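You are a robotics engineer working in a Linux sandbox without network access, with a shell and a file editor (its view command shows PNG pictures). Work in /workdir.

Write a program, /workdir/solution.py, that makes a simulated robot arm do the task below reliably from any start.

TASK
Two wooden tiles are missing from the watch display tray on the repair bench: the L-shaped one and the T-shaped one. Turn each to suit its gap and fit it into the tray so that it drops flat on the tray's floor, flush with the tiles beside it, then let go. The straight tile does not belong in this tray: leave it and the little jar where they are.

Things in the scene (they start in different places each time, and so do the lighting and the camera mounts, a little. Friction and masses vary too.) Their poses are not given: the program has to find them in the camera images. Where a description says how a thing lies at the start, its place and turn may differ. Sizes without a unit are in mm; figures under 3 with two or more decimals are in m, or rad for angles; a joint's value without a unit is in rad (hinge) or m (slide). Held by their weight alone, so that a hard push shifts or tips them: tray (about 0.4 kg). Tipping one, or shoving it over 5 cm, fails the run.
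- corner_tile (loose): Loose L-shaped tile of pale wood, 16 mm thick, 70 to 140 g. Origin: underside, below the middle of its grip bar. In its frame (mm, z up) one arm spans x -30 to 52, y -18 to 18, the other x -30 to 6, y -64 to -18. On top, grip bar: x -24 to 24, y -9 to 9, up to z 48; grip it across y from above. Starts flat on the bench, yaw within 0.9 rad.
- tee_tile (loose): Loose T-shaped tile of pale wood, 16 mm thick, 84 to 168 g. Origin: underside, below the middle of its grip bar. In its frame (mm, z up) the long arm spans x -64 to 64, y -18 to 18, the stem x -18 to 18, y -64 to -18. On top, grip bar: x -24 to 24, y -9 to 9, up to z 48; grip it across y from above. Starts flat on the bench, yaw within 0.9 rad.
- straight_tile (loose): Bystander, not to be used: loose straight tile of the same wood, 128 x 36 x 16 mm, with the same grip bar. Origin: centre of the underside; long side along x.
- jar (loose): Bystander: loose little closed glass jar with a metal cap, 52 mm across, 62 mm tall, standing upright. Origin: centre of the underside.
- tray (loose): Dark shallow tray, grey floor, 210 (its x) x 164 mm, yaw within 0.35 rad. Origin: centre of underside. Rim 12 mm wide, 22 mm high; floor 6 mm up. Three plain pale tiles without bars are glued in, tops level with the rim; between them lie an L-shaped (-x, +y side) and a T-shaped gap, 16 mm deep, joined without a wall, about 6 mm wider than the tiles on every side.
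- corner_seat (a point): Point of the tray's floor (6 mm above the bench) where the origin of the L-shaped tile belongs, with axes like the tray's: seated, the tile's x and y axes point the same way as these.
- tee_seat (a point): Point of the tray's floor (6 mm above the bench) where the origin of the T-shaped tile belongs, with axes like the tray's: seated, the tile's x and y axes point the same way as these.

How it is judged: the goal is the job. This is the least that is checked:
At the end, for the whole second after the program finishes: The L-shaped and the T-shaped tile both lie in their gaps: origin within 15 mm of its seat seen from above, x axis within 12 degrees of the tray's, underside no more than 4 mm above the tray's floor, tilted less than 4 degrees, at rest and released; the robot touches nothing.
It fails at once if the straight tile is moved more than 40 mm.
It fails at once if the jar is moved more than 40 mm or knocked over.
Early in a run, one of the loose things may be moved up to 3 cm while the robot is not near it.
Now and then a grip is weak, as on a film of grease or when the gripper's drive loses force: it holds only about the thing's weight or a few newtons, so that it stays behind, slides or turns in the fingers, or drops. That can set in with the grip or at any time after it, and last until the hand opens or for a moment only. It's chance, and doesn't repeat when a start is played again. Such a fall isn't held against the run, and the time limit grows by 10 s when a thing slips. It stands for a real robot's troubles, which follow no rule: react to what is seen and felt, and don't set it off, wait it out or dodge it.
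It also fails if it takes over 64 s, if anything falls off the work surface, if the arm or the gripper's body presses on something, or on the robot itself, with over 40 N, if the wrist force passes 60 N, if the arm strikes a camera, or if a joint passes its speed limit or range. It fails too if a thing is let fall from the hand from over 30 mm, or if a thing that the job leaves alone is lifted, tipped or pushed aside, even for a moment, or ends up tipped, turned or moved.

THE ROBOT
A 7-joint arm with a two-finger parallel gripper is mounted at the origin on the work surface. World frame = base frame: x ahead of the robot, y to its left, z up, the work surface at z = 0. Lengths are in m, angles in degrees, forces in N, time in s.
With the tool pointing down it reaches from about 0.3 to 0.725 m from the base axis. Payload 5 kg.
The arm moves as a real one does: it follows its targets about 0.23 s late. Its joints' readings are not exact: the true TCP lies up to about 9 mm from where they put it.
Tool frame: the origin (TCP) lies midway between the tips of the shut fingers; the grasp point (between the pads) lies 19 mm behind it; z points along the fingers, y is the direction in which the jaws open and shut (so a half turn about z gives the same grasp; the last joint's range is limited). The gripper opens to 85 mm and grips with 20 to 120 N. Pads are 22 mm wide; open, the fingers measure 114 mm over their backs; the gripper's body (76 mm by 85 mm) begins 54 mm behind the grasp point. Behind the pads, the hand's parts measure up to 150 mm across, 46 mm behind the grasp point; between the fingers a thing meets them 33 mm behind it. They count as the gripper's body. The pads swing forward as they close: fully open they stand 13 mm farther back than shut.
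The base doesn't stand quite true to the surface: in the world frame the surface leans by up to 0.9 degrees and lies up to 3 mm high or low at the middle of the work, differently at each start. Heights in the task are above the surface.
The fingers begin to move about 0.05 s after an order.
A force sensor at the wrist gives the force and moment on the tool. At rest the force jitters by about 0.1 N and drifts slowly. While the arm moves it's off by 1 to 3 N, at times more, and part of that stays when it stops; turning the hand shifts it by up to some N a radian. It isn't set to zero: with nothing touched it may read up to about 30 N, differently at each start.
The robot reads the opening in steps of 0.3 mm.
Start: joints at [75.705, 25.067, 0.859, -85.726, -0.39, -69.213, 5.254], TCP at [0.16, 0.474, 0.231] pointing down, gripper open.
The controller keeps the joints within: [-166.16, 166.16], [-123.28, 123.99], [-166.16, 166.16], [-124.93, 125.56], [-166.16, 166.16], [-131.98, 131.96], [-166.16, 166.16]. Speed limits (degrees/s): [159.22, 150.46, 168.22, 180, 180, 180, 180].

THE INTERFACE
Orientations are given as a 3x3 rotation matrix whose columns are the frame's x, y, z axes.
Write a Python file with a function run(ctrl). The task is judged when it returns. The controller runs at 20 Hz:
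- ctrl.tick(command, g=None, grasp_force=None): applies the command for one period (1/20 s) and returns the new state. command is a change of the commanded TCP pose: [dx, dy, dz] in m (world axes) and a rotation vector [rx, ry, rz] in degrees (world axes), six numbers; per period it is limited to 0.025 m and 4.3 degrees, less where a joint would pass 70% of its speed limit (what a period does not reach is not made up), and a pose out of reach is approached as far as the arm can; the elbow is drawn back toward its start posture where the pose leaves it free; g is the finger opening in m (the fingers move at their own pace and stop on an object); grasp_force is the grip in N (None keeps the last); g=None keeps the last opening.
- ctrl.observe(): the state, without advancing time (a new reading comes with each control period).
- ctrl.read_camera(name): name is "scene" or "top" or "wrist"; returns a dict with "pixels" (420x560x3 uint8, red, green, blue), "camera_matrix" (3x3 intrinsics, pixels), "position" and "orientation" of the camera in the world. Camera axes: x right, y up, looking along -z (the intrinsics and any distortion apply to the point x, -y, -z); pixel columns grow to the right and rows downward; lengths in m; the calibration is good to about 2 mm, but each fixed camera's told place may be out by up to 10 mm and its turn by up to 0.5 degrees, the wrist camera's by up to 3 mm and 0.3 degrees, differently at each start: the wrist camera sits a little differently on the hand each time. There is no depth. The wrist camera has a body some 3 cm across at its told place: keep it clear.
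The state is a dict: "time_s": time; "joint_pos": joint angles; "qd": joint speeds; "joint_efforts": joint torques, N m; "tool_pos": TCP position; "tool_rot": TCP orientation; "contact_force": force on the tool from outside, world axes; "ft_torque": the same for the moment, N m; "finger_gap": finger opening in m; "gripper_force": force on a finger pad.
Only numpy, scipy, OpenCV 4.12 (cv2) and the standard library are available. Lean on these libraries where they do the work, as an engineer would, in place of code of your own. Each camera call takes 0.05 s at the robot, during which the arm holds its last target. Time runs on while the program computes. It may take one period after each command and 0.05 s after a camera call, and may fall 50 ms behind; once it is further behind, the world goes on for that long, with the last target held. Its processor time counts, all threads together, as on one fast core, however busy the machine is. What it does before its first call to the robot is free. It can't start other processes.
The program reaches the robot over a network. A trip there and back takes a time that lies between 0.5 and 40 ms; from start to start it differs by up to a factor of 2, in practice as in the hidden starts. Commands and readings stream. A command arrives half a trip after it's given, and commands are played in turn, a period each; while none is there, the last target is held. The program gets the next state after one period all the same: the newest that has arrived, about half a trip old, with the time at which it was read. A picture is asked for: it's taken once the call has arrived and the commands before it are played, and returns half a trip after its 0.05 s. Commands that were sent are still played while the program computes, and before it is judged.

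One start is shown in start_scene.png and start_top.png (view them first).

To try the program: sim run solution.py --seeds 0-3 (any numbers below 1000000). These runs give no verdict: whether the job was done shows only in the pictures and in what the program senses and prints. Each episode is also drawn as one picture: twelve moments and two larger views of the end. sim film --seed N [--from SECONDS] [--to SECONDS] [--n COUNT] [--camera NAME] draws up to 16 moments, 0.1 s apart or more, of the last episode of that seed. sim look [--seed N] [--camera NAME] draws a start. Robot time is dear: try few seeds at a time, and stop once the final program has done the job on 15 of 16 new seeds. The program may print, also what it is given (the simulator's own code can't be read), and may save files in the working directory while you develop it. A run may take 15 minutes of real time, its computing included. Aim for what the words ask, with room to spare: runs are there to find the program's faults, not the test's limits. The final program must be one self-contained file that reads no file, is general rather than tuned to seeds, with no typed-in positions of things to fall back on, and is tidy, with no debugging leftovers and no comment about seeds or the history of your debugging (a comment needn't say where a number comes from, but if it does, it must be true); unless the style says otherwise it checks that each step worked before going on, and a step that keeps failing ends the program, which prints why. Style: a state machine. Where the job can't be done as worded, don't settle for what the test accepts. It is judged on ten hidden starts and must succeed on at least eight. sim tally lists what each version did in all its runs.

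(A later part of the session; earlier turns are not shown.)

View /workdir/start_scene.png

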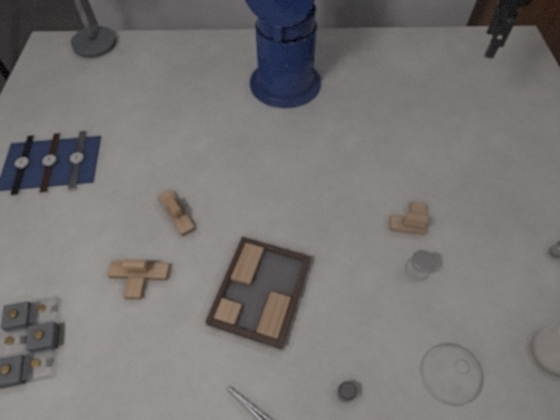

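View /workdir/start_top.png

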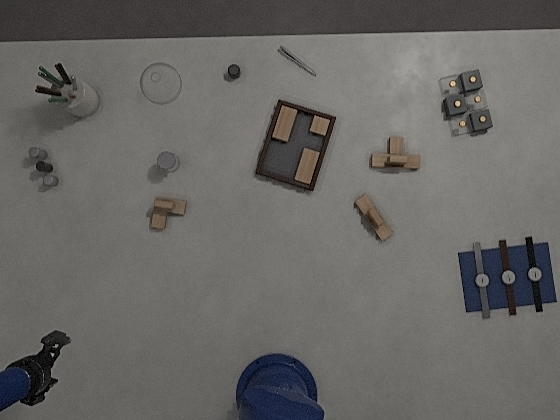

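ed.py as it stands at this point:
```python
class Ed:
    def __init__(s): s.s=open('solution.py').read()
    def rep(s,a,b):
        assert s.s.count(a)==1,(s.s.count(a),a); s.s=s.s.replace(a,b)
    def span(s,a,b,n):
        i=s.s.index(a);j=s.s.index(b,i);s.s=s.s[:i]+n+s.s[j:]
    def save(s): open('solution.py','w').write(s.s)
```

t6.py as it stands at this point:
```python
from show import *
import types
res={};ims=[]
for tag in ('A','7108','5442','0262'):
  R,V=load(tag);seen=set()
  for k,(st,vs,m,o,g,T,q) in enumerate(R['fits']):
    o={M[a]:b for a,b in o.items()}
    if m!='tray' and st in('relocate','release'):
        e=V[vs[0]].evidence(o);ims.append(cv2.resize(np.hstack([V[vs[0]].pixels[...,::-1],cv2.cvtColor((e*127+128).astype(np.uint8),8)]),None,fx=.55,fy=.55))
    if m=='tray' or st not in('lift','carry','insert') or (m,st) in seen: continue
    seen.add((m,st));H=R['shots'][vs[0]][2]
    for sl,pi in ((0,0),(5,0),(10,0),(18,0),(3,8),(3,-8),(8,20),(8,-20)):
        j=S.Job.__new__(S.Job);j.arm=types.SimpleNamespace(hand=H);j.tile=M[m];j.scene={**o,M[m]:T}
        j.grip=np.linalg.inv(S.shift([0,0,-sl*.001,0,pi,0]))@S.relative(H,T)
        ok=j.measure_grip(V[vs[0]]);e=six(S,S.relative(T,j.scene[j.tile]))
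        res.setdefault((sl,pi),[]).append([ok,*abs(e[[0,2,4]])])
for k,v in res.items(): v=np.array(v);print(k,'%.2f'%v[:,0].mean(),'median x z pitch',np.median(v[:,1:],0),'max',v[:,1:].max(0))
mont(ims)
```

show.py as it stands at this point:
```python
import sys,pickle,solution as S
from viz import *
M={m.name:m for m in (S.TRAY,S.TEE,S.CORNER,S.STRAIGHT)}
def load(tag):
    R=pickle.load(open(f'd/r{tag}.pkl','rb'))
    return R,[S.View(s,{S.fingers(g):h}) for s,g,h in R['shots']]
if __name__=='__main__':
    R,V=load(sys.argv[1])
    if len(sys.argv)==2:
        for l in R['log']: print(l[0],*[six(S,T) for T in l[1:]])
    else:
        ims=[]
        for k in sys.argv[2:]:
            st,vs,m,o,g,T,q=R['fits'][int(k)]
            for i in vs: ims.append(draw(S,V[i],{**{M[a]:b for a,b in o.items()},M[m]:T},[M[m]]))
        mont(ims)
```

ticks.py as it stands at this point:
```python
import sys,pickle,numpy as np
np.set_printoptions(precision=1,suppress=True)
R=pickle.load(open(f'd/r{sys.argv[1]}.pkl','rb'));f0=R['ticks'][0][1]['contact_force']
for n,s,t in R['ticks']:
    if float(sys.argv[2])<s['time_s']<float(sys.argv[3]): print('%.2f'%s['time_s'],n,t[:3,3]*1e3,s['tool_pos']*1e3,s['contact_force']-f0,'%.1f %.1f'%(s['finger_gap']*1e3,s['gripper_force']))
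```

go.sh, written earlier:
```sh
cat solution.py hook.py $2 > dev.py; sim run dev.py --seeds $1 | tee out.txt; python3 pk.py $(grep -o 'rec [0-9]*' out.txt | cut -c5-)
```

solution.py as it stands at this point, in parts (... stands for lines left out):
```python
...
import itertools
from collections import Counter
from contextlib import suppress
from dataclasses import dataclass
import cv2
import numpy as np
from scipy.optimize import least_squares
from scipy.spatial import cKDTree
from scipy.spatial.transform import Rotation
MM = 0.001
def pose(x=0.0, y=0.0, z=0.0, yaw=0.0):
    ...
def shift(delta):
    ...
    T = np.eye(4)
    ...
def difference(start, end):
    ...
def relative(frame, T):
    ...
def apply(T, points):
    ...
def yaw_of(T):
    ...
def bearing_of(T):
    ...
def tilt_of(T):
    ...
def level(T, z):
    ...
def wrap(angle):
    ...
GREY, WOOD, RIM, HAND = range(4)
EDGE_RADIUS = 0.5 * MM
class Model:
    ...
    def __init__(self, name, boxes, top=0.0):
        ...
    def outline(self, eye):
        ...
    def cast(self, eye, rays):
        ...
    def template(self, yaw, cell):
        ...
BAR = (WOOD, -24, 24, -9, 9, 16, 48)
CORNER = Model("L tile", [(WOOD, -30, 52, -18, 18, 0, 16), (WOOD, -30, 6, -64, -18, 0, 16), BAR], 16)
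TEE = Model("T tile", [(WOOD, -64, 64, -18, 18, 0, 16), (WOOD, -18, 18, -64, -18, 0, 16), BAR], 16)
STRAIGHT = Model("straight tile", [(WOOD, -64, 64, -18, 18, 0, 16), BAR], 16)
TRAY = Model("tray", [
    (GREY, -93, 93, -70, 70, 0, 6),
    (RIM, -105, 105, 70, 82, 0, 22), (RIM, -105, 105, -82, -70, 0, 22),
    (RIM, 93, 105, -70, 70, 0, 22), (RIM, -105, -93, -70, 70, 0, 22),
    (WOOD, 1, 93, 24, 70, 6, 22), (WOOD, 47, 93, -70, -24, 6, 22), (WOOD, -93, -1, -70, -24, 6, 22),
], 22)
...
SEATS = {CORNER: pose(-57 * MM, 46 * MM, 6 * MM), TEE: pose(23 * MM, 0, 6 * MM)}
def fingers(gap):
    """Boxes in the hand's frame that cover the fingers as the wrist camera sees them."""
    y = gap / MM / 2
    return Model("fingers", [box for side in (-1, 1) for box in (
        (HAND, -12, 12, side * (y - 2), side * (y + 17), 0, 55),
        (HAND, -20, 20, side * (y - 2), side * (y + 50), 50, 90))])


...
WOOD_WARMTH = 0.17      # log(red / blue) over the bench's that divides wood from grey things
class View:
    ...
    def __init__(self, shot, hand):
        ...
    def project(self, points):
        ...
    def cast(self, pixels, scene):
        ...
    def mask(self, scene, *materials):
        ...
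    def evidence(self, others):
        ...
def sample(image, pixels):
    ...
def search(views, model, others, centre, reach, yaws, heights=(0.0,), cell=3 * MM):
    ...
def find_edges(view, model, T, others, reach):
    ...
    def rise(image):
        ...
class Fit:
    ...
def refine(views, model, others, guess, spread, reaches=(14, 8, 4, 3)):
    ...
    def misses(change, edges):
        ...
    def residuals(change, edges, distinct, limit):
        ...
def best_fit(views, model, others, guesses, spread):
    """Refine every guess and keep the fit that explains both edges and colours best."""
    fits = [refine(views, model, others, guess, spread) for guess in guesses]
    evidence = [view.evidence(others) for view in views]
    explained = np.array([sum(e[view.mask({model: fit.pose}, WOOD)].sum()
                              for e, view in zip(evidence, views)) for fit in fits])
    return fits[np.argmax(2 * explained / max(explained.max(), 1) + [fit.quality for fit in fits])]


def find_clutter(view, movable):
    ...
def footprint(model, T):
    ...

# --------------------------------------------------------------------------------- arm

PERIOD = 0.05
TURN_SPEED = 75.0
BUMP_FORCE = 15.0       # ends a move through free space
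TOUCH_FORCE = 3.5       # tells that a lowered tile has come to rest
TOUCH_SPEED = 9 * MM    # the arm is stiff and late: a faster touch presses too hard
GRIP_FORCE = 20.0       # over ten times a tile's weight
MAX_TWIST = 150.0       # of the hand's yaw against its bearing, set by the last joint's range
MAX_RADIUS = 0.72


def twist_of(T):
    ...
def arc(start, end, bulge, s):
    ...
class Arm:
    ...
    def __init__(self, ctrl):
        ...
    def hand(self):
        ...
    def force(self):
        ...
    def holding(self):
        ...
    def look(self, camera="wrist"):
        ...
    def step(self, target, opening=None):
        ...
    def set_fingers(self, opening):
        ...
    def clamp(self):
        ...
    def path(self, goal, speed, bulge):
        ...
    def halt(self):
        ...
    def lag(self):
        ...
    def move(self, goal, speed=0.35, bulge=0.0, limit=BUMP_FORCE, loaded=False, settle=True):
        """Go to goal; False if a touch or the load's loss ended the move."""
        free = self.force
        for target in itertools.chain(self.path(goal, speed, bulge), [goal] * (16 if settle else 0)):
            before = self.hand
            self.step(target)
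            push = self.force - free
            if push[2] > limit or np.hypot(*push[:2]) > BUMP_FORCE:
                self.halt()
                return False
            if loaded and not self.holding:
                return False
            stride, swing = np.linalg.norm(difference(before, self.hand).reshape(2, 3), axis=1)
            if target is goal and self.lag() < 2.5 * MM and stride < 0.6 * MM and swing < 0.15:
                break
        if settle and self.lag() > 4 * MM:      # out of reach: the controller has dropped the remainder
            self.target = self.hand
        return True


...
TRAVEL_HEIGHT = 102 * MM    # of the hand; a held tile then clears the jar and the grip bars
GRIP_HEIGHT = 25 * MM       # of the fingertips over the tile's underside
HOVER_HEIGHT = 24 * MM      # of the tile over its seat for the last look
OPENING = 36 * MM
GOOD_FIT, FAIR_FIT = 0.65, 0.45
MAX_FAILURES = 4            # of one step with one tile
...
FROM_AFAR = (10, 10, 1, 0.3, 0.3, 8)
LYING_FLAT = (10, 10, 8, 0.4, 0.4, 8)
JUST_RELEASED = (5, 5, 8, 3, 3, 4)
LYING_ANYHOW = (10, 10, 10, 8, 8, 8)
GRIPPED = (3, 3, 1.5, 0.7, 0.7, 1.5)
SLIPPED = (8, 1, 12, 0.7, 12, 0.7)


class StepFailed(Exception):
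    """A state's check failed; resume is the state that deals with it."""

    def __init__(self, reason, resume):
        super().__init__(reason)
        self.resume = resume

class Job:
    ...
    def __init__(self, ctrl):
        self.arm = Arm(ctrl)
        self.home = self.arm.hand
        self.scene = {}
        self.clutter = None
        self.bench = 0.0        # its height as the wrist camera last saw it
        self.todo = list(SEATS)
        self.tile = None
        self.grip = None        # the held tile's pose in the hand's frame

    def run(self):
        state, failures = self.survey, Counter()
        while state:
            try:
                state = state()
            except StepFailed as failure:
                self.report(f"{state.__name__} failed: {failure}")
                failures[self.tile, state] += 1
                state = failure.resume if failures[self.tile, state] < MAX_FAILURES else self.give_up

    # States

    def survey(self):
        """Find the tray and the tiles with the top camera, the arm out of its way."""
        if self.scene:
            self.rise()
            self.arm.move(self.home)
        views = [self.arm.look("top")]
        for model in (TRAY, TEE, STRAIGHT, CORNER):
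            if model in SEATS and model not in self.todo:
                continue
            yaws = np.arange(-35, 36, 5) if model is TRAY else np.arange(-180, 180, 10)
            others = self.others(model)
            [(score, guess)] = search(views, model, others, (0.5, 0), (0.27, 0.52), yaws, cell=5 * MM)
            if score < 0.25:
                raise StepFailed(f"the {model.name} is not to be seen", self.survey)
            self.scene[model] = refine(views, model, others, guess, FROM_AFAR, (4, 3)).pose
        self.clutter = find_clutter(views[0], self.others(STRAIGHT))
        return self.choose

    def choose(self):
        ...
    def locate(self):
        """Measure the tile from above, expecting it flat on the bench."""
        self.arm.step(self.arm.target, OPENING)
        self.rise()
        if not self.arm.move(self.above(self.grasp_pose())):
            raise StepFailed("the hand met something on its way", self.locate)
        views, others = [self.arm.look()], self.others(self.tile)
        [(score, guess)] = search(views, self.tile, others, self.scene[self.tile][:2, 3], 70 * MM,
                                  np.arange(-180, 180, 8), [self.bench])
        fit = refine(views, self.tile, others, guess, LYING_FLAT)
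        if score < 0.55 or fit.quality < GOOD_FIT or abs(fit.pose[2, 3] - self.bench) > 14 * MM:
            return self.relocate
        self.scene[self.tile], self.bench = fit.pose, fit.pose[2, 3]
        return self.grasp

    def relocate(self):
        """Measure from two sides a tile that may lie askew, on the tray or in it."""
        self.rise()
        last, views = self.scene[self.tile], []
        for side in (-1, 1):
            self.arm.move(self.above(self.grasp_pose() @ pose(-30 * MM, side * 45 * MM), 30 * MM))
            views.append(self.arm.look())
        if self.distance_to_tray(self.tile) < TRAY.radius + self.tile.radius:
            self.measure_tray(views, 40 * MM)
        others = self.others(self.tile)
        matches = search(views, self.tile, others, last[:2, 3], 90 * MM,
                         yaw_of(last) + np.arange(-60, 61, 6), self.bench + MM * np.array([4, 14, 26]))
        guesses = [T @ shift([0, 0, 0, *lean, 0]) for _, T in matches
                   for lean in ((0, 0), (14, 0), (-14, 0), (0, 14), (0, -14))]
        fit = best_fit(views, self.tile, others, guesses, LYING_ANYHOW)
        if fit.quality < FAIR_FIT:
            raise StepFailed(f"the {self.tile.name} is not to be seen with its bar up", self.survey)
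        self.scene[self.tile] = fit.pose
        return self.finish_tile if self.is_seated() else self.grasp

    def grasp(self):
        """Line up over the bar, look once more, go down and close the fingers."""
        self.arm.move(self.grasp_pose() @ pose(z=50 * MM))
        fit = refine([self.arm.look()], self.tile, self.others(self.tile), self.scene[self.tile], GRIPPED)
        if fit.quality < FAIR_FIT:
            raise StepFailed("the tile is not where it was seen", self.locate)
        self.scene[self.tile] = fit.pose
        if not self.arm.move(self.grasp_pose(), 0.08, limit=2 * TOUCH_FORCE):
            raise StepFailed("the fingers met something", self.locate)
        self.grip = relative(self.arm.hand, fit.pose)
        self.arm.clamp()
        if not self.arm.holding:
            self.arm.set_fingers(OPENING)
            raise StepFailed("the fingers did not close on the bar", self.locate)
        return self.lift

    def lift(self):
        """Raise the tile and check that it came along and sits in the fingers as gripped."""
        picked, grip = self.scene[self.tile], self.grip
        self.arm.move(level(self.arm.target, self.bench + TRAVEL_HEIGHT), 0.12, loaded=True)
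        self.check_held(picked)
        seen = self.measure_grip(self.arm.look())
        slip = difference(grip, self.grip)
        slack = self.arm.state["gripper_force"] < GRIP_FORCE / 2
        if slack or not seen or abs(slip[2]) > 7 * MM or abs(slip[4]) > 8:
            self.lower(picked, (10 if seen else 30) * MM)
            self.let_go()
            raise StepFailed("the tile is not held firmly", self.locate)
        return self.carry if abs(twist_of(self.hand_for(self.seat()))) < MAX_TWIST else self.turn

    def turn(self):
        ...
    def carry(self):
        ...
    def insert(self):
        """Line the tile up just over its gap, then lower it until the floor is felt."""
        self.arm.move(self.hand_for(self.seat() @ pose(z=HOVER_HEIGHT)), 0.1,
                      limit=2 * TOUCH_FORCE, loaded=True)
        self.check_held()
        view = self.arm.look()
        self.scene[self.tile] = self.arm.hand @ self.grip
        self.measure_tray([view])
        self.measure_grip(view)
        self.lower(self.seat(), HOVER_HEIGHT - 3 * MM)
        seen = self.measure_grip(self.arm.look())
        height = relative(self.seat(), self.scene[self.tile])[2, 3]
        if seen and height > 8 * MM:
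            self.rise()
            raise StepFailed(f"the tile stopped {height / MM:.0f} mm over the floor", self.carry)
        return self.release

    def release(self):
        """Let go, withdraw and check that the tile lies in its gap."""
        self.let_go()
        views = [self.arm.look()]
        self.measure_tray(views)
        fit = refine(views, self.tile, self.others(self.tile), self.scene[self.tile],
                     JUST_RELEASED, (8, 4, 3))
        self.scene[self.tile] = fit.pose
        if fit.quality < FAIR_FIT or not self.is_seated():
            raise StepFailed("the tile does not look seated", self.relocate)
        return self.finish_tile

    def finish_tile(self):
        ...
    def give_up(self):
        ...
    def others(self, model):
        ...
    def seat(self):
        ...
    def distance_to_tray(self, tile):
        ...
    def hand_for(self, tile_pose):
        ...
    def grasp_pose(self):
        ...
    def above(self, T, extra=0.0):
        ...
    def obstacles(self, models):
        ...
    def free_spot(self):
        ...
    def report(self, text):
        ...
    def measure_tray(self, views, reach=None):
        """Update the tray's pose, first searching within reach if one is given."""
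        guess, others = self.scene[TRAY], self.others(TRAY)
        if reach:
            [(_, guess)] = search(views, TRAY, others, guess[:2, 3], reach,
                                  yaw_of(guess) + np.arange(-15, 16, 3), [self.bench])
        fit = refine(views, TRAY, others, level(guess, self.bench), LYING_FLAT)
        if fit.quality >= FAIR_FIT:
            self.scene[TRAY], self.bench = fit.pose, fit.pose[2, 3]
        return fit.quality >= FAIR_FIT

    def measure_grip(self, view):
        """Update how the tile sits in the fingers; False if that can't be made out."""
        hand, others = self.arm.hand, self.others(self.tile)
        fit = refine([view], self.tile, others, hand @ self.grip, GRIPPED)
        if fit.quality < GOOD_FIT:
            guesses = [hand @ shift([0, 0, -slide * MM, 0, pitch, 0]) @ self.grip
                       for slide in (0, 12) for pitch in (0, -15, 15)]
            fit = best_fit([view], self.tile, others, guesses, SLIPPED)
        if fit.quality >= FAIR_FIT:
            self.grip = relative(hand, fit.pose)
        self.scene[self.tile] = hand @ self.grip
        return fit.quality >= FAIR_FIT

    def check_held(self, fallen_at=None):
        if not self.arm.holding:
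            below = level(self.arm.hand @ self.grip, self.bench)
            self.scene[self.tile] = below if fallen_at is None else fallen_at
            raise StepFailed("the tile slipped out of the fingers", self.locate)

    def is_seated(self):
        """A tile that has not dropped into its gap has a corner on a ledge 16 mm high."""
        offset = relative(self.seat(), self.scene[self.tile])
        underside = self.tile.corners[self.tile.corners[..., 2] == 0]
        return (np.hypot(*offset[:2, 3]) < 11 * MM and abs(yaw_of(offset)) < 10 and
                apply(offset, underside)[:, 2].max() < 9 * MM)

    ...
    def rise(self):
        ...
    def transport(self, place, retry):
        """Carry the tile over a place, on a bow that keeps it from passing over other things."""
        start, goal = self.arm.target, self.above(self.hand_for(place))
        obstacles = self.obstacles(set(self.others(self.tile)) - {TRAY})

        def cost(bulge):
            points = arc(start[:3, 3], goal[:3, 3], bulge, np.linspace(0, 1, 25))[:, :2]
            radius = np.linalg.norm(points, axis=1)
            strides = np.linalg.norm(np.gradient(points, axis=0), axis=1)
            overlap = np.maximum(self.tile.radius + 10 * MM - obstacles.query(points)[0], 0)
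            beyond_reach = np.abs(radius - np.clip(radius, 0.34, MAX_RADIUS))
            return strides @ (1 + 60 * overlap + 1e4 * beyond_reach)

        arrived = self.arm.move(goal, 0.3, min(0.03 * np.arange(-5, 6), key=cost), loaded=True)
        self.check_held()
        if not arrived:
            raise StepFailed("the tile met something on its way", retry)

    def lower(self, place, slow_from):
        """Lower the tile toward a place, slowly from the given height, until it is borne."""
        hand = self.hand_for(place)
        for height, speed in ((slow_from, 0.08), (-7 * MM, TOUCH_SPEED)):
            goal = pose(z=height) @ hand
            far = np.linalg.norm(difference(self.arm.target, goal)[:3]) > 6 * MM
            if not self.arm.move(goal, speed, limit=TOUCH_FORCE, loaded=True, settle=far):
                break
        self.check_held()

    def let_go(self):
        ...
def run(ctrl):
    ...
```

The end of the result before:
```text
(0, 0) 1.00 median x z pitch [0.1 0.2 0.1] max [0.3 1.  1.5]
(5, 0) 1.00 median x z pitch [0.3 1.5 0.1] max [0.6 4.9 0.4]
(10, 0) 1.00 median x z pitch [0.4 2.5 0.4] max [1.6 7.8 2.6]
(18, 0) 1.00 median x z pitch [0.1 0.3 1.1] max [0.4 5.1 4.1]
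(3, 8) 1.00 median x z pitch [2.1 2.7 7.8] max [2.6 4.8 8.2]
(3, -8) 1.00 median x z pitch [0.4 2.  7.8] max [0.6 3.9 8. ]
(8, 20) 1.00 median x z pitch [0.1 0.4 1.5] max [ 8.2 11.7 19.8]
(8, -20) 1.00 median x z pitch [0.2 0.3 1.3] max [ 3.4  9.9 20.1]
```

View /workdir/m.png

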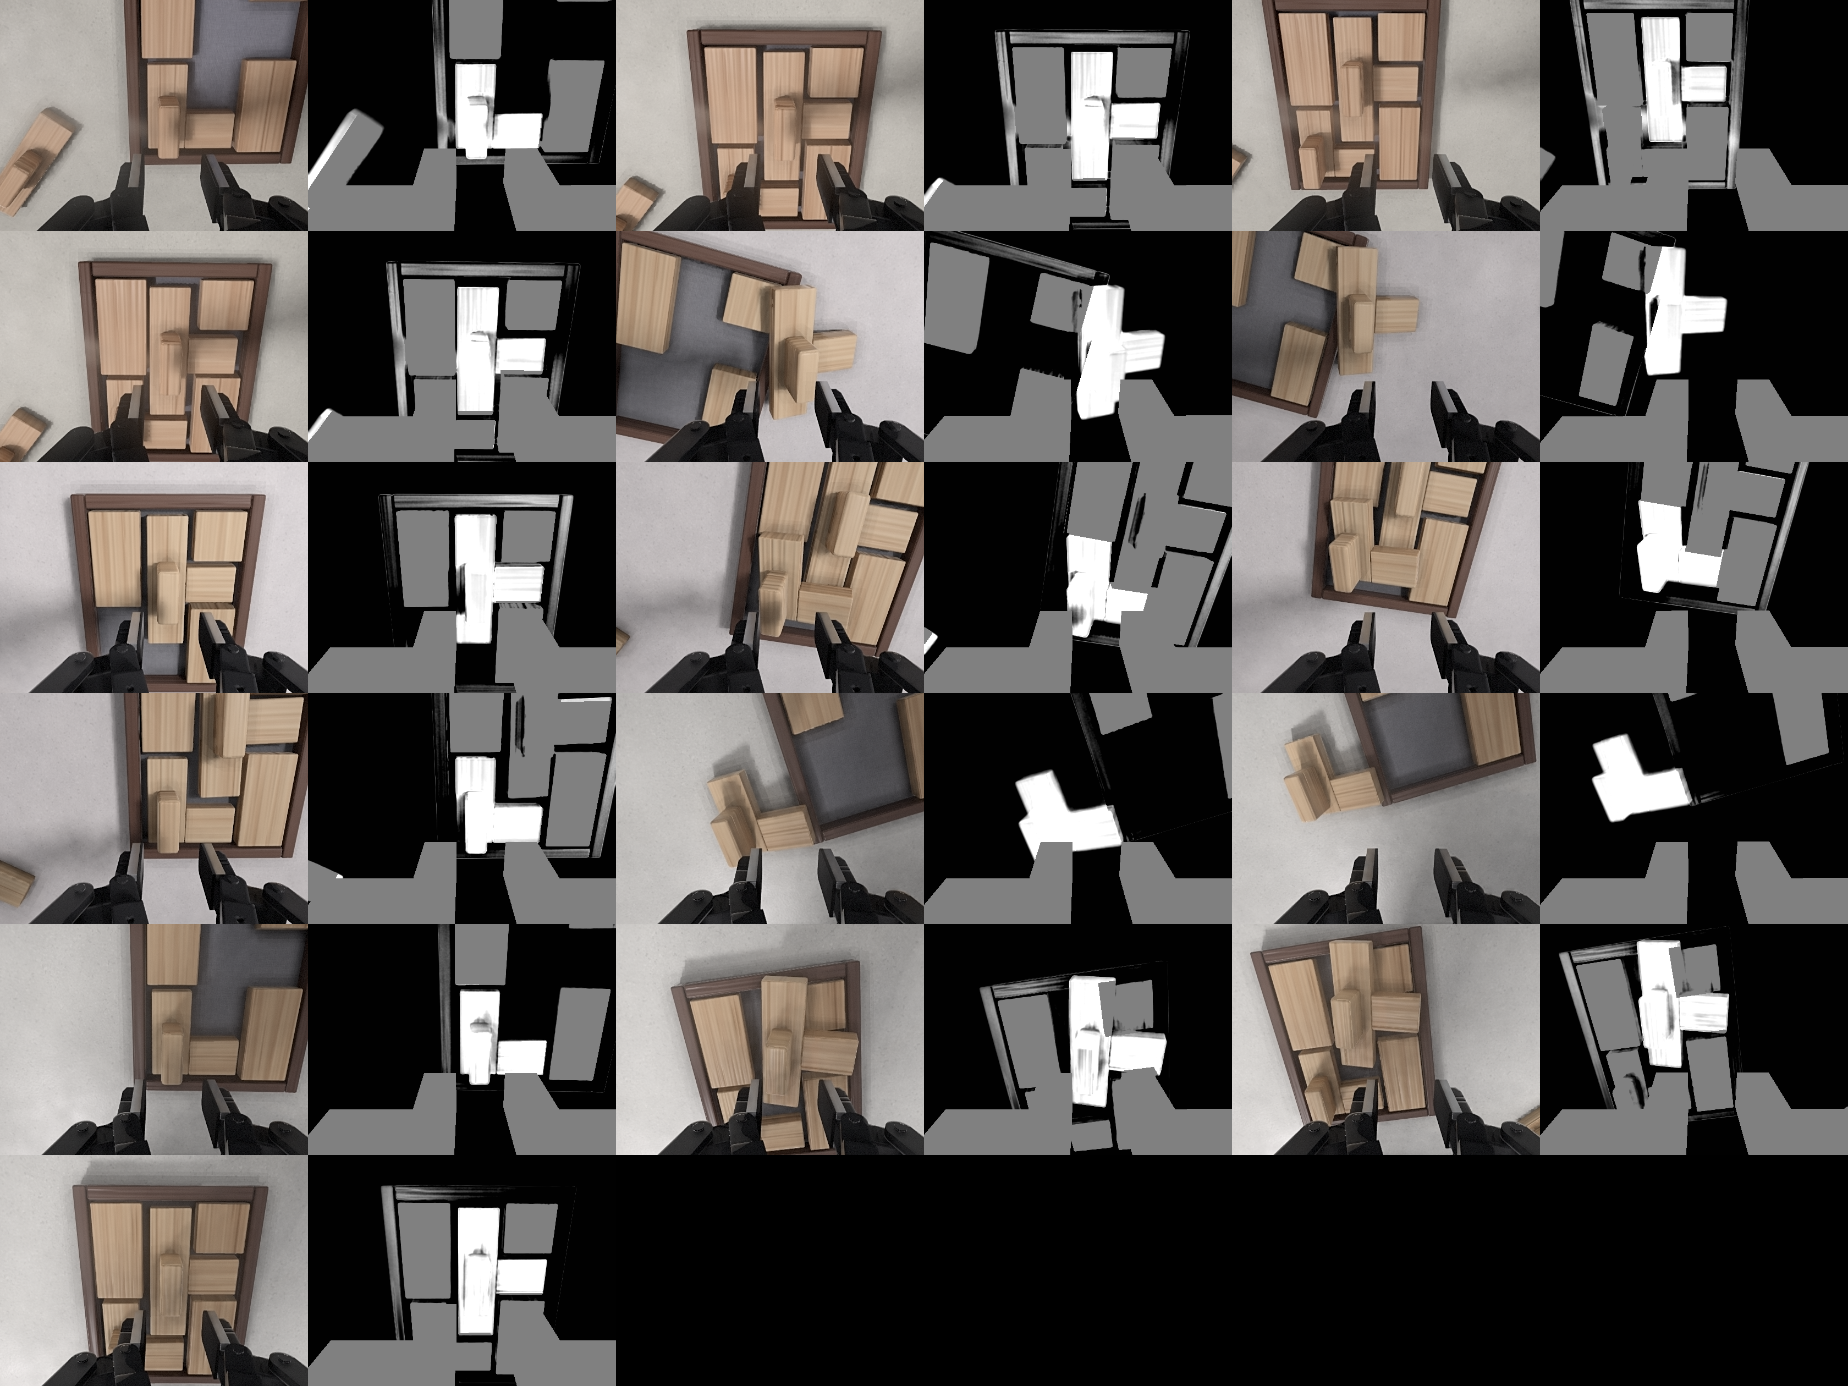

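```bash
cd /workdir; python3 - <<'E'
from ed import *
e=Ed()
e.span('        if fit.quality < GOOD_FIT:\n            guesses','        if fit.quality >= FAIR_FIT:\n            self.grip','''        guesses = [hand @ shift([0, 0, -slide * MM, 0, pitch, 0]) @ self.grip
                   for slide, pitch in ((0, 0), (14, 0), (6, -15), (6, 15))]
        slipped = best_fit([view], self.tile, others, guesses, SLIPPED)
        if has_slipped(self.grip, relative(hand, slipped.pose)) and slipped.quality > fit.quality + 0.08:
            fit = slipped
''')
e.rep('class StepFailed','''def has_slipped(grip, new_grip):
    """Whether a tile has slid or turned between the pads by more than the vision errs."""
    change = difference(grip, new_grip)
    return np.linalg.norm(change[:3]) > 7 * MM or abs(change[4]) > 6


class StepFailed''')
e.rep('        slip = difference(grip, self.grip)\n','')
e.rep('abs(slip[2]) > 7 * MM or abs(slip[4]) > 8','has_slipped(grip, self.grip)')
e.span('        hand = self.hand_for(place)\n','        self.check_held()','''        hand, free = self.hand_for(place), self.arm.force
        far = self.arm.target[2, 3] - hand[2, 3] > slow_from + 6 * MM
        self.arm.move(pose(z=slow_from) @ hand, 0.08, limit=2 * TOUCH_FORCE, loaded=True, settle=far)
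        for height, speed in ((4 * MM, 2 * TOUCH_SPEED), (-7 * MM, TOUCH_SPEED)):
            if self.arm.force[2] - free[2] < TOUCH_FORCE:
                self.arm.move(pose(z=height) @ hand, speed, limit=TOUCH_FORCE, loaded=True, settle=False)
''')
e.rep('TOUCH_SPEED = 9 * MM','TOUCH_SPEED = 5 * MM')
e.span('        seen = self.measure_grip(self.arm.look())\n        height','        return self.release','''        seen = self.measure_grip(self.arm.look())
        height = self.corner_heights().min()
        # A tile that catches again is let go where it rests, to be measured and gripped anew.
        if seen and height > 10 * MM and not self.failures[self.tile, self.insert]:
            self.rise()
            raise StepFailed(f"the tile stopped {height / MM:.0f} mm over the floor", self.carry)
''')
e.span('    def is_seated','    # Motions','''    def corner_heights(self):
        """Heights of the tile's lower corners over the tray's floor."""
        corners = self.tile.corners[self.tile.corners[..., 2] == 0]
        return apply(relative(self.seat(), self.scene[self.tile]), corners)[:, 2]

    def is_seated(self):
        """A tile that has not dropped into its gap has a corner on a ledge 16 mm high."""
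        offset = relative(self.seat(), self.scene[self.tile])
        return (np.hypot(*offset[:2, 3]) < 11 * MM and abs(yaw_of(offset)) < 10 and
                self.corner_heights().max() < 9 * MM)

''')
e.span('    def run(self):','    # States','''    def run(self):
        state = self.survey
        while state:
            try:
                state = state()
            except StepFailed as failure:
                self.report(f"{state.__name__} failed: {failure}")
                self.failures[self.tile, state] += 1
                exhausted = self.failures[self.tile, state] >= MAX_FAILURES
                state = self.give_up if exhausted else failure.resume

''')
e.rep("in the hand's frame\n\n    def run","in the hand's frame\n        self.failures = Counter()\n\n    def run")
e.rep('''        self.rise()
        last, views''','''        self.arm.step(self.arm.target, OPENING)
        self.rise()
        last, views''')
e.rep('np.arange(-60, 61, 6), self.bench','np.arange(-84, 85, 7), self.bench')
for m in ('out of the fingers','where it was seen','the fingers met something','close on the bar'): e.rep(m+'", self.locate',m+'", self.relocate')
e.rep('''    return fits[np.argmax(2 * explained / max(explained.max(), 1) + [fit.quality for fit in fits])]
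''','''    best = np.argmax(2 * explained / max(explained.max(), 1) + [fit.quality for fit in fits])
    return Fit(fits[best].pose, fits[best].quality if explained[best] > 0 else 0.0)
''')
e.rep('''        if settle and self.lag() > 4 * MM:      # out of reach: the controller has dropped the remainder
            self.target = self.hand''','''        if settle and (self.lag() > 4 * MM or abs(difference(self.hand, goal)[5]) > 1):
            self.target = self.hand     # at a limit, the controller drops what it can't reach''')
e.save()
E
python3 t6.py; sh go.sh 134-137
```

```text
(0, 0) 1.00 median x z pitch [0.1 0.2 0.1] max [0.2 1.2 0.3]
(5, 0) 1.00 median x z pitch [0.4 1.6 0.1] max [0.9 5.7 0.2]
(10, 0) 1.00 median x z pitch [0.2 0.3 0.9] max [1.  6.8 2.6]
(18, 0) 1.00 median x z pitch [0.2 0.3 1.4] max [ 4.5  6.3 13. ]
(3, 8) 1.00 median x z pitch [0.2 0.3 1.4] max [2.1 4.5 8. ]
(3, -8) 1.00 median x z pitch [0.2 0.3 1.6] max [2.7 3.9 8.2]
(8, 20) 1.00 median x z pitch [0.2 0.2 1.7] max [1.4 5.  3.8]
(8, -20) 1.00 median x z pitch [0.1 0.3 1.3] max [0.5 5.  4.3]
seed 134: ran (38.78 s, 1.59 s of it while the program computed)
  peaks (forces smoothed over 0.04 s; joint_speed as a share of its limit): {'wrist_N': 11.06, 'joint_speed': 0.42}
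  printed:
     16.3 s  T tile seated, 1.2 mm and 0.2 degrees from the middle of its gap
     21.6 s  lift failed: the tile slipped out of the fingers
     37.4 s  L tile seated, 0.7 mm and 0.2 degrees from the middle of its gap
     37.4 s  both tiles are seated
    rec 8259
seed 135: ran (32.41 s, 1.12 s of it while the program computed)
  peaks (forces smoothed over 0.04 s; joint_speed as a share of its limit): {'wrist_N': 18.81, 'joint_speed': 0.56}
  printed:
     17.3 s  T tile seated, 3.6 mm and 0.2 degrees from the middle of its gap
     31.1 s  L tile seated, 0.3 mm and 0.4 degrees from the middle of its gap
     31.1 s  both tiles are seated
    rec 4151
seed 136: ran (30.82 s, 1.36 s of it while the program computed)
  peaks (forces smoothed over 0.04 s; joint_speed as a share of its limit): {'wrist_N': 9.75, 'joint_speed': 0.38}
  printed:
     15.5 s  T tile seated, 0.5 mm and 0.2 degrees from the middle of its gap
     29.5 s  L tile seated, 0.8 mm and 0.4 degrees from the middle of its gap
     29.5 s  both tiles are seated
    rec 6137
seed 137: ran (48.18 s, 1.4 s of it while the program computed)
  peaks (forces smoothed over 0.04 s; joint_speed as a share of its limit): {'wrist_N': 11.99, 'joint_speed': 0.44}
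  printed:
     30.3 s  L tile seated, 0.9 mm and 0.1 degrees from the middle of its gap
     46.8 s  T tile seated, 0.8 mm and 0.1 degrees from the middle of its gap
     46.8 s  both tiles are seated
    rec 0339
seed 134 drawn, picture: /workdir/pics/film_14_134.png
seed 135 drawn, picture: /workdir/pics/film_14_135.png
seed 136 drawn, picture: /workdir/pics/film_14_136.png
seed 137 drawn, picture: /workdir/pics/film_14_137.png
4 run
8259: locate 3.5s 2N, grasp 2.7s 2N, lift 1.1s 2N, carry 2.6s 3N, insert 4.0s 5N, release 1.3s 3N, locate 2.2s 2N, grasp 2.4s 12N, lift 0.6s 1N, relocate 2.6s 2N, grasp 2.9s 8N, lift 1.1s 2N, carry 2.5s 3N, insert 4.4s 8N, release 1.4s 8N, minq 0.56 q7 121.0
4151: locate 2.6s 2N, grasp 2.5s 2N, lift 1.1s 2N, carry 3.4s 3N, insert 4.9s 13N, release 1.8s 17N, locate 2.1s 2N, grasp 2.4s 19N, lift 1.1s 2N, carry 2.2s 2N, insert 3.7s 6N, release 1.4s 4N, minq 0.76 q7 139.0
6137: locate 3.6s 2N, grasp 2.6s 2N, lift 1.1s 2N, carry 2.0s 3N, insert 3.6s 7N, release 1.4s 5N, locate 2.4s 2N, grasp 2.2s 2N, lift 1.1s 2N, carry 1.9s 2N, insert 4.2s 8N, release 1.3s 10N, minq 0.76 q7 22.0
0339: locate 2.6s 2N, grasp 2.4s 6N, lift 1.1s 2N, turn 6.8s 17N, locate 3.4s 2N, grasp 2.8s 2N, lift 1.6s 2N, carry 2.4s 2N, insert 4.5s 6N, release 1.4s 3N, locate 3.5s 2N, grasp 2.8s 2N, lift 1.1s 2N, carry 3.2s 2N, insert 3.9s 6N, release 1.3s 2N, minq 0.79 q7 123.0
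```

```bash
cd /workdir; python3 show.py 4151 | sed -n 6,26p; python3 ticks.py 4151 10.0 17 | awk 'NR%4==0'; python3 ticks.py 4151 21.0 22.1
```

View /workdir/pics/film_14_137.png

```text
0.1 locate
  #4 fit T tile q0.99 [616.9 297.3  -6.    0.    0.1 174.7] [ -15.8   -8.1 -108.9    0.     0.    -0. ]
3.0 grasp
  #5 fit T tile q1.00 [616.5 297.2  -6.2   0.3   0.4 174.8] [  1.5  -0.6 -77.    0.1   0.3  -0. ]
5.6 lift
  #6 fit T tile q0.92 [616.2 298.6  69.5  -0.2   0.2 174.9] [ -0.9   0.9 -25.9  -0.2   0.3  -0. ]
  #7 BEST T tile q0.92 [616.3 298.5  69.7  -0.1   1.1 174.8] [ -1.    0.9 -25.7  -0.1   1.2  -0.1]
6.7 carry
  #8 fit tray q0.89 [661.2   0.9  -1.5  -0.   -0.   19.7] [ -7.4  -1.3 -94.7  -0.2  -0.5   0.1]
  #9 fit T tile q0.96 [667.5   5.6  66.8   0.    0.9  19.4] [ -0.5   1.1 -26.4  -0.2   0.4  -0.2]
  #10 BEST T tile q0.96 [667.4   5.4  66.4  -0.1   1.8  19.3] [ -0.6   1.  -26.7  -0.3   1.3  -0.2]
10.2 insert
  #11 fit tray q0.83 [660.9   0.7  -1.6  -0.2  -0.1  19.6] [-25.4   1.5 -56.7  -0.2   0.6  -0.2]
  #12 fit T tile q0.85 [684.1   9.1  29.7  -0.2  -0.3  19.8] [ -0.4   1.6 -25.6  -0.3   0.4  -0.1]
  #13 BEST T tile q0.86 [684.2   9.2  29.8  -0.2  -0.9  19.7] [ -0.3   1.6 -25.6  -0.3  -0.2  -0.1]
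  #14 fit T tile q0.90 [685.1   8.1   5.7  -0.4  -0.8  19.7] [ -1.4   1.3 -25.   -0.3   0.3   0. ]
  #15 BEST T tile q0.89 [685.2   8.1   5.8  -0.3  -1.1  19.7] [ -1.4   1.3 -24.9  -0.3  -0.1  -0. ]
15.4 release
  #16 fit tray q0.88 [660.9   0.4  -1.3  -0.    0.4  19.6] [ -32.2    3.7 -105.4    0.2    2.    -0.1]
  #17 fit T tile q0.98 [686.3   8.2   5.1  -0.5  -0.9  19.8] [ -5.5   2.4 -99.8  -0.3   0.7   0.1]
17.3 locate
10.17 carry [671.2   4.4  96. ] [668.5   4.7  92.4] [ 0.   0.2 -2. ] 17.6 23.2
10.52 insert [672.7   5.5  82. ] [671.4   4.4  96.4] [ 0.1  0.1 -1.8] 17.6 23.2
10.72 insert [679.4   6.8  65.3] [677.7   5.8  92.7] [ 0.6  0.1 -0.3] 17.6 23.2
10.92 insert [683.5   7.6  54.9] [682.    6.9  73.2] [-0.   0.4 -1.2] 17.6 23.2
11.12 insert [683.5   7.6  54.9] [684.5   7.6  59.8] [-0.   0.3 -2.3] 17.6 23.2
11.32 insert [683.5   7.6  54.9] [685.3   7.5  57.4] [ 0.1 -0.1 -1.8] 17.6 23.2
11.52 insert [683.5   7.6  54.9] [684.6   7.7  55. ] [ 0.1  0.4 -1.7] 17.6 23.2
11.87 insert [683.3   7.   50.6] [686.6   7.4  58.6] [ 0.2  0.3 -1.6] 17.6 23.2
12.07 insert [683.3   7.   48.6] [686.1   7.2  55.6] [ 0.4  0.4 -1.7] 17.6 23.2
12.27 insert [683.3   7.   46.7] [686.2   7.2  53.2] [ 0.1  0.3 -1.7] 17.6 23.2
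12.47 insert [683.3   7.   44.7] [686.1   7.1  51. ] [ 0.3  0.5 -1.2] 17.6 23.2
12.67 insert [683.3   7.   42.8] [686.    7.1  48.9] [ 0.1  0.6 -1.5] 17.6 23.2
12.87 insert [683.3   7.   40.8] [686.    7.1  47. ] [ 0.1  0.2 -1.2] 17.6 23.2
13.07 insert [683.3   7.   38.9] [686.1   7.1  45.3] [ 0.2  0.1 -1.2] 17.6 23.2
13.27 insert [683.3   7.   37. ] [686.3   7.1  43.7] [ 0.3  0.2 -1.5] 17.6 23.2
13.47 insert [683.3   7.   35. ] [686.4   7.1  42.2] [ 0.   0.2 -1.2] 17.6 23.2
13.67 insert [683.3   7.   33.6] [686.7   7.1  40.8] [ 0.2  0.1 -1.5] 17.6 23.2
13.87 insert [683.3   7.   32.6] [686.8   7.1  39.6] [ 0.2  0.3 -1.6] 17.6 23.2
14.07 insert [683.3   7.   31.6] [686.8   7.1  38.5] [ 0.2 -0.1 -1.6] 17.6 23.2
14.27 insert [683.3   7.   30.6] [686.8   7.1  37.5] [ 0.3 -0.  -1.2] 17.6 23.2
14.47 insert [683.3   7.   29.6] [686.6   7.1  36.1] [ 0.2  0.2 -1.3] 17.6 23.2
14.67 insert [683.3   7.   28.7] [686.    7.1  33.8] [ 0.4  0.2 -1.3] 17.6 23.2
14.87 insert [683.3   7.   27.7] [686.1   7.1  33. ] [ 0.6  0.3 -1.5] 17.6 23.2
15.07 insert [683.3   7.   26.7] [686.2   7.1  32.2] [ 0.4  0.1 -1.2] 17.6 23.2
15.27 insert [683.3   7.   25.7] [686.3   7.1  31.4] [ 0.3  0.3 -0.9] 17.6 23.2
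15.59 release [686.3   7.1  32. ] [686.5   7.4  30. ] [0.2 0.5 0.7] 23.4 0.0
15.79 release [686.3   7.1  32. ] [686.4   7.   30.3] [ 0.1  0.1 -0.2] 36.0 0.0
15.99 release [686.3   7.1  45.6] [688.9   7.3  35.4] [ 0.4  0.1 -0. ] 36.0 0.0
16.19 release [686.3   7.1  73. ] [686.9   7.5  46.8] [-0.2 -0.1 -0.5] 36.0 0.0
16.39 release [686.3   7.1  97.5] [689.3   7.4  75. ] [1.1 1.  0.7] 36.0 0.0
16.59 release [686.3   7.1 100.4] [690.3   7.4  98.2] [0.1 0.7 0.2] 36.0 0.0
16.79 release [686.3   7.1 100.4] [689.1   7.3 103.1] [0.2 0.2 0. ] 36.0 0.0
16.99 release [686.3   7.1 100.4] [688.6   7.2 103.1] [ 0.3  0.4 -0.3] 36.0 0.0
21.05 grasp [ 518.2 -304.8   28.5] [ 517.9 -304.8   44. ] [ 0.4  0.7 -0. ] 36.0 0.0
21.10 grasp [ 518.2 -304.8   27.5] [ 517.8 -304.9   40.1] [0.7 0.5 0.2] 36.0 0.0
21.15 grasp [ 518.2 -304.8   27.5] [ 517.7 -305.    36.4] [ 0.3  0.1 -0.1] 36.0 0.0
21.20 grasp [ 518.2 -304.8   27.5] [ 517.4 -304.9   33.2] [ 0.6 -0.1 -0.4] 36.0 0.0
21.25 grasp [ 518.2 -304.8   27.5] [ 517.3 -304.7   30.8] [ 0.4 -0.2 -0.8] 36.0 0.0
21.30 grasp [ 518.2 -304.8   27.5] [ 517.3 -304.5   29.1] [ 0.5  0.5 -0.7] 36.0 0.0
21.35 grasp [ 518.2 -304.8   27.5] [ 517.5 -304.4   28.3] [ 0.5  0.1 -0.1] 36.0 0.0
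21.40 grasp [ 518.2 -304.8   27.5] [ 517.9 -304.2   27.9] [ 0.4  0.5 -0.2] 36.0 0.0
21.45 grasp [ 517.9 -304.2   28.9] [ 518.1 -304.3   27.7] [ 0.7  0.4 -0.4] 36.0 0.0
21.50 grasp [ 517.9 -304.2   29.4] [ 518.  -304.4   27.5] [ 0.4  0.6 -0.1] 36.0 0.0
21.55 grasp [ 517.9 -304.2   29.9] [ 517.8 -304.5   27.3] [ 0.2  0.3 -0.4] 36.0 0.0
21.60 grasp [ 517.9 -304.2   30.4] [ 517.7 -304.5   27.2] [0.2 0.2 0.2] 36.0 0.0
21.65 grasp [ 517.9 -304.2   30.9] [ 517.7 -304.5   27. ] [ 0.1 -0.1 -0.2] 30.1 0.0
21.70 grasp [ 517.9 -304.2   31.4] [ 517.7 -304.5   26.9] [ 0.4  0.3 -0.1] 22.6 0.0
21.75 grasp [ 517.9 -304.2   31.9] [ 517.8 -304.5   26.9] [1.1 0.6 4.1] 17.6 19.9
21.80 grasp [ 517.9 -304.2   32.4] [ 517.9 -304.6   26.8] [-3.3  3.3 18.8] 17.6 22.2
21.85 grasp [ 517.9 -304.2   32.9] [ 518.  -304.7   26.9] [-1.8  2.2  9.7] 17.6 21.0
21.90 grasp [ 517.9 -304.2   33.4] [ 518.2 -304.7   27. ] [ 0.5 -0.1 -0.9] 17.6 19.5
21.95 grasp [ 517.9 -304.2   33.9] [ 518.5 -304.6   27.2] [ 0.5  0.2 -0.9] 17.6 19.5
22.00 lift [ 517.9 -304.2   34.7] [ 518.  -304.3   27.7] [ 0.6  0.3 -1. ] 17.6 19.5
22.05 lift [ 517.9 -304.2   37.7] [ 517.4 -303.9   28.6] [ 0.3  0.1 -1.4] 17.6 19.5
```

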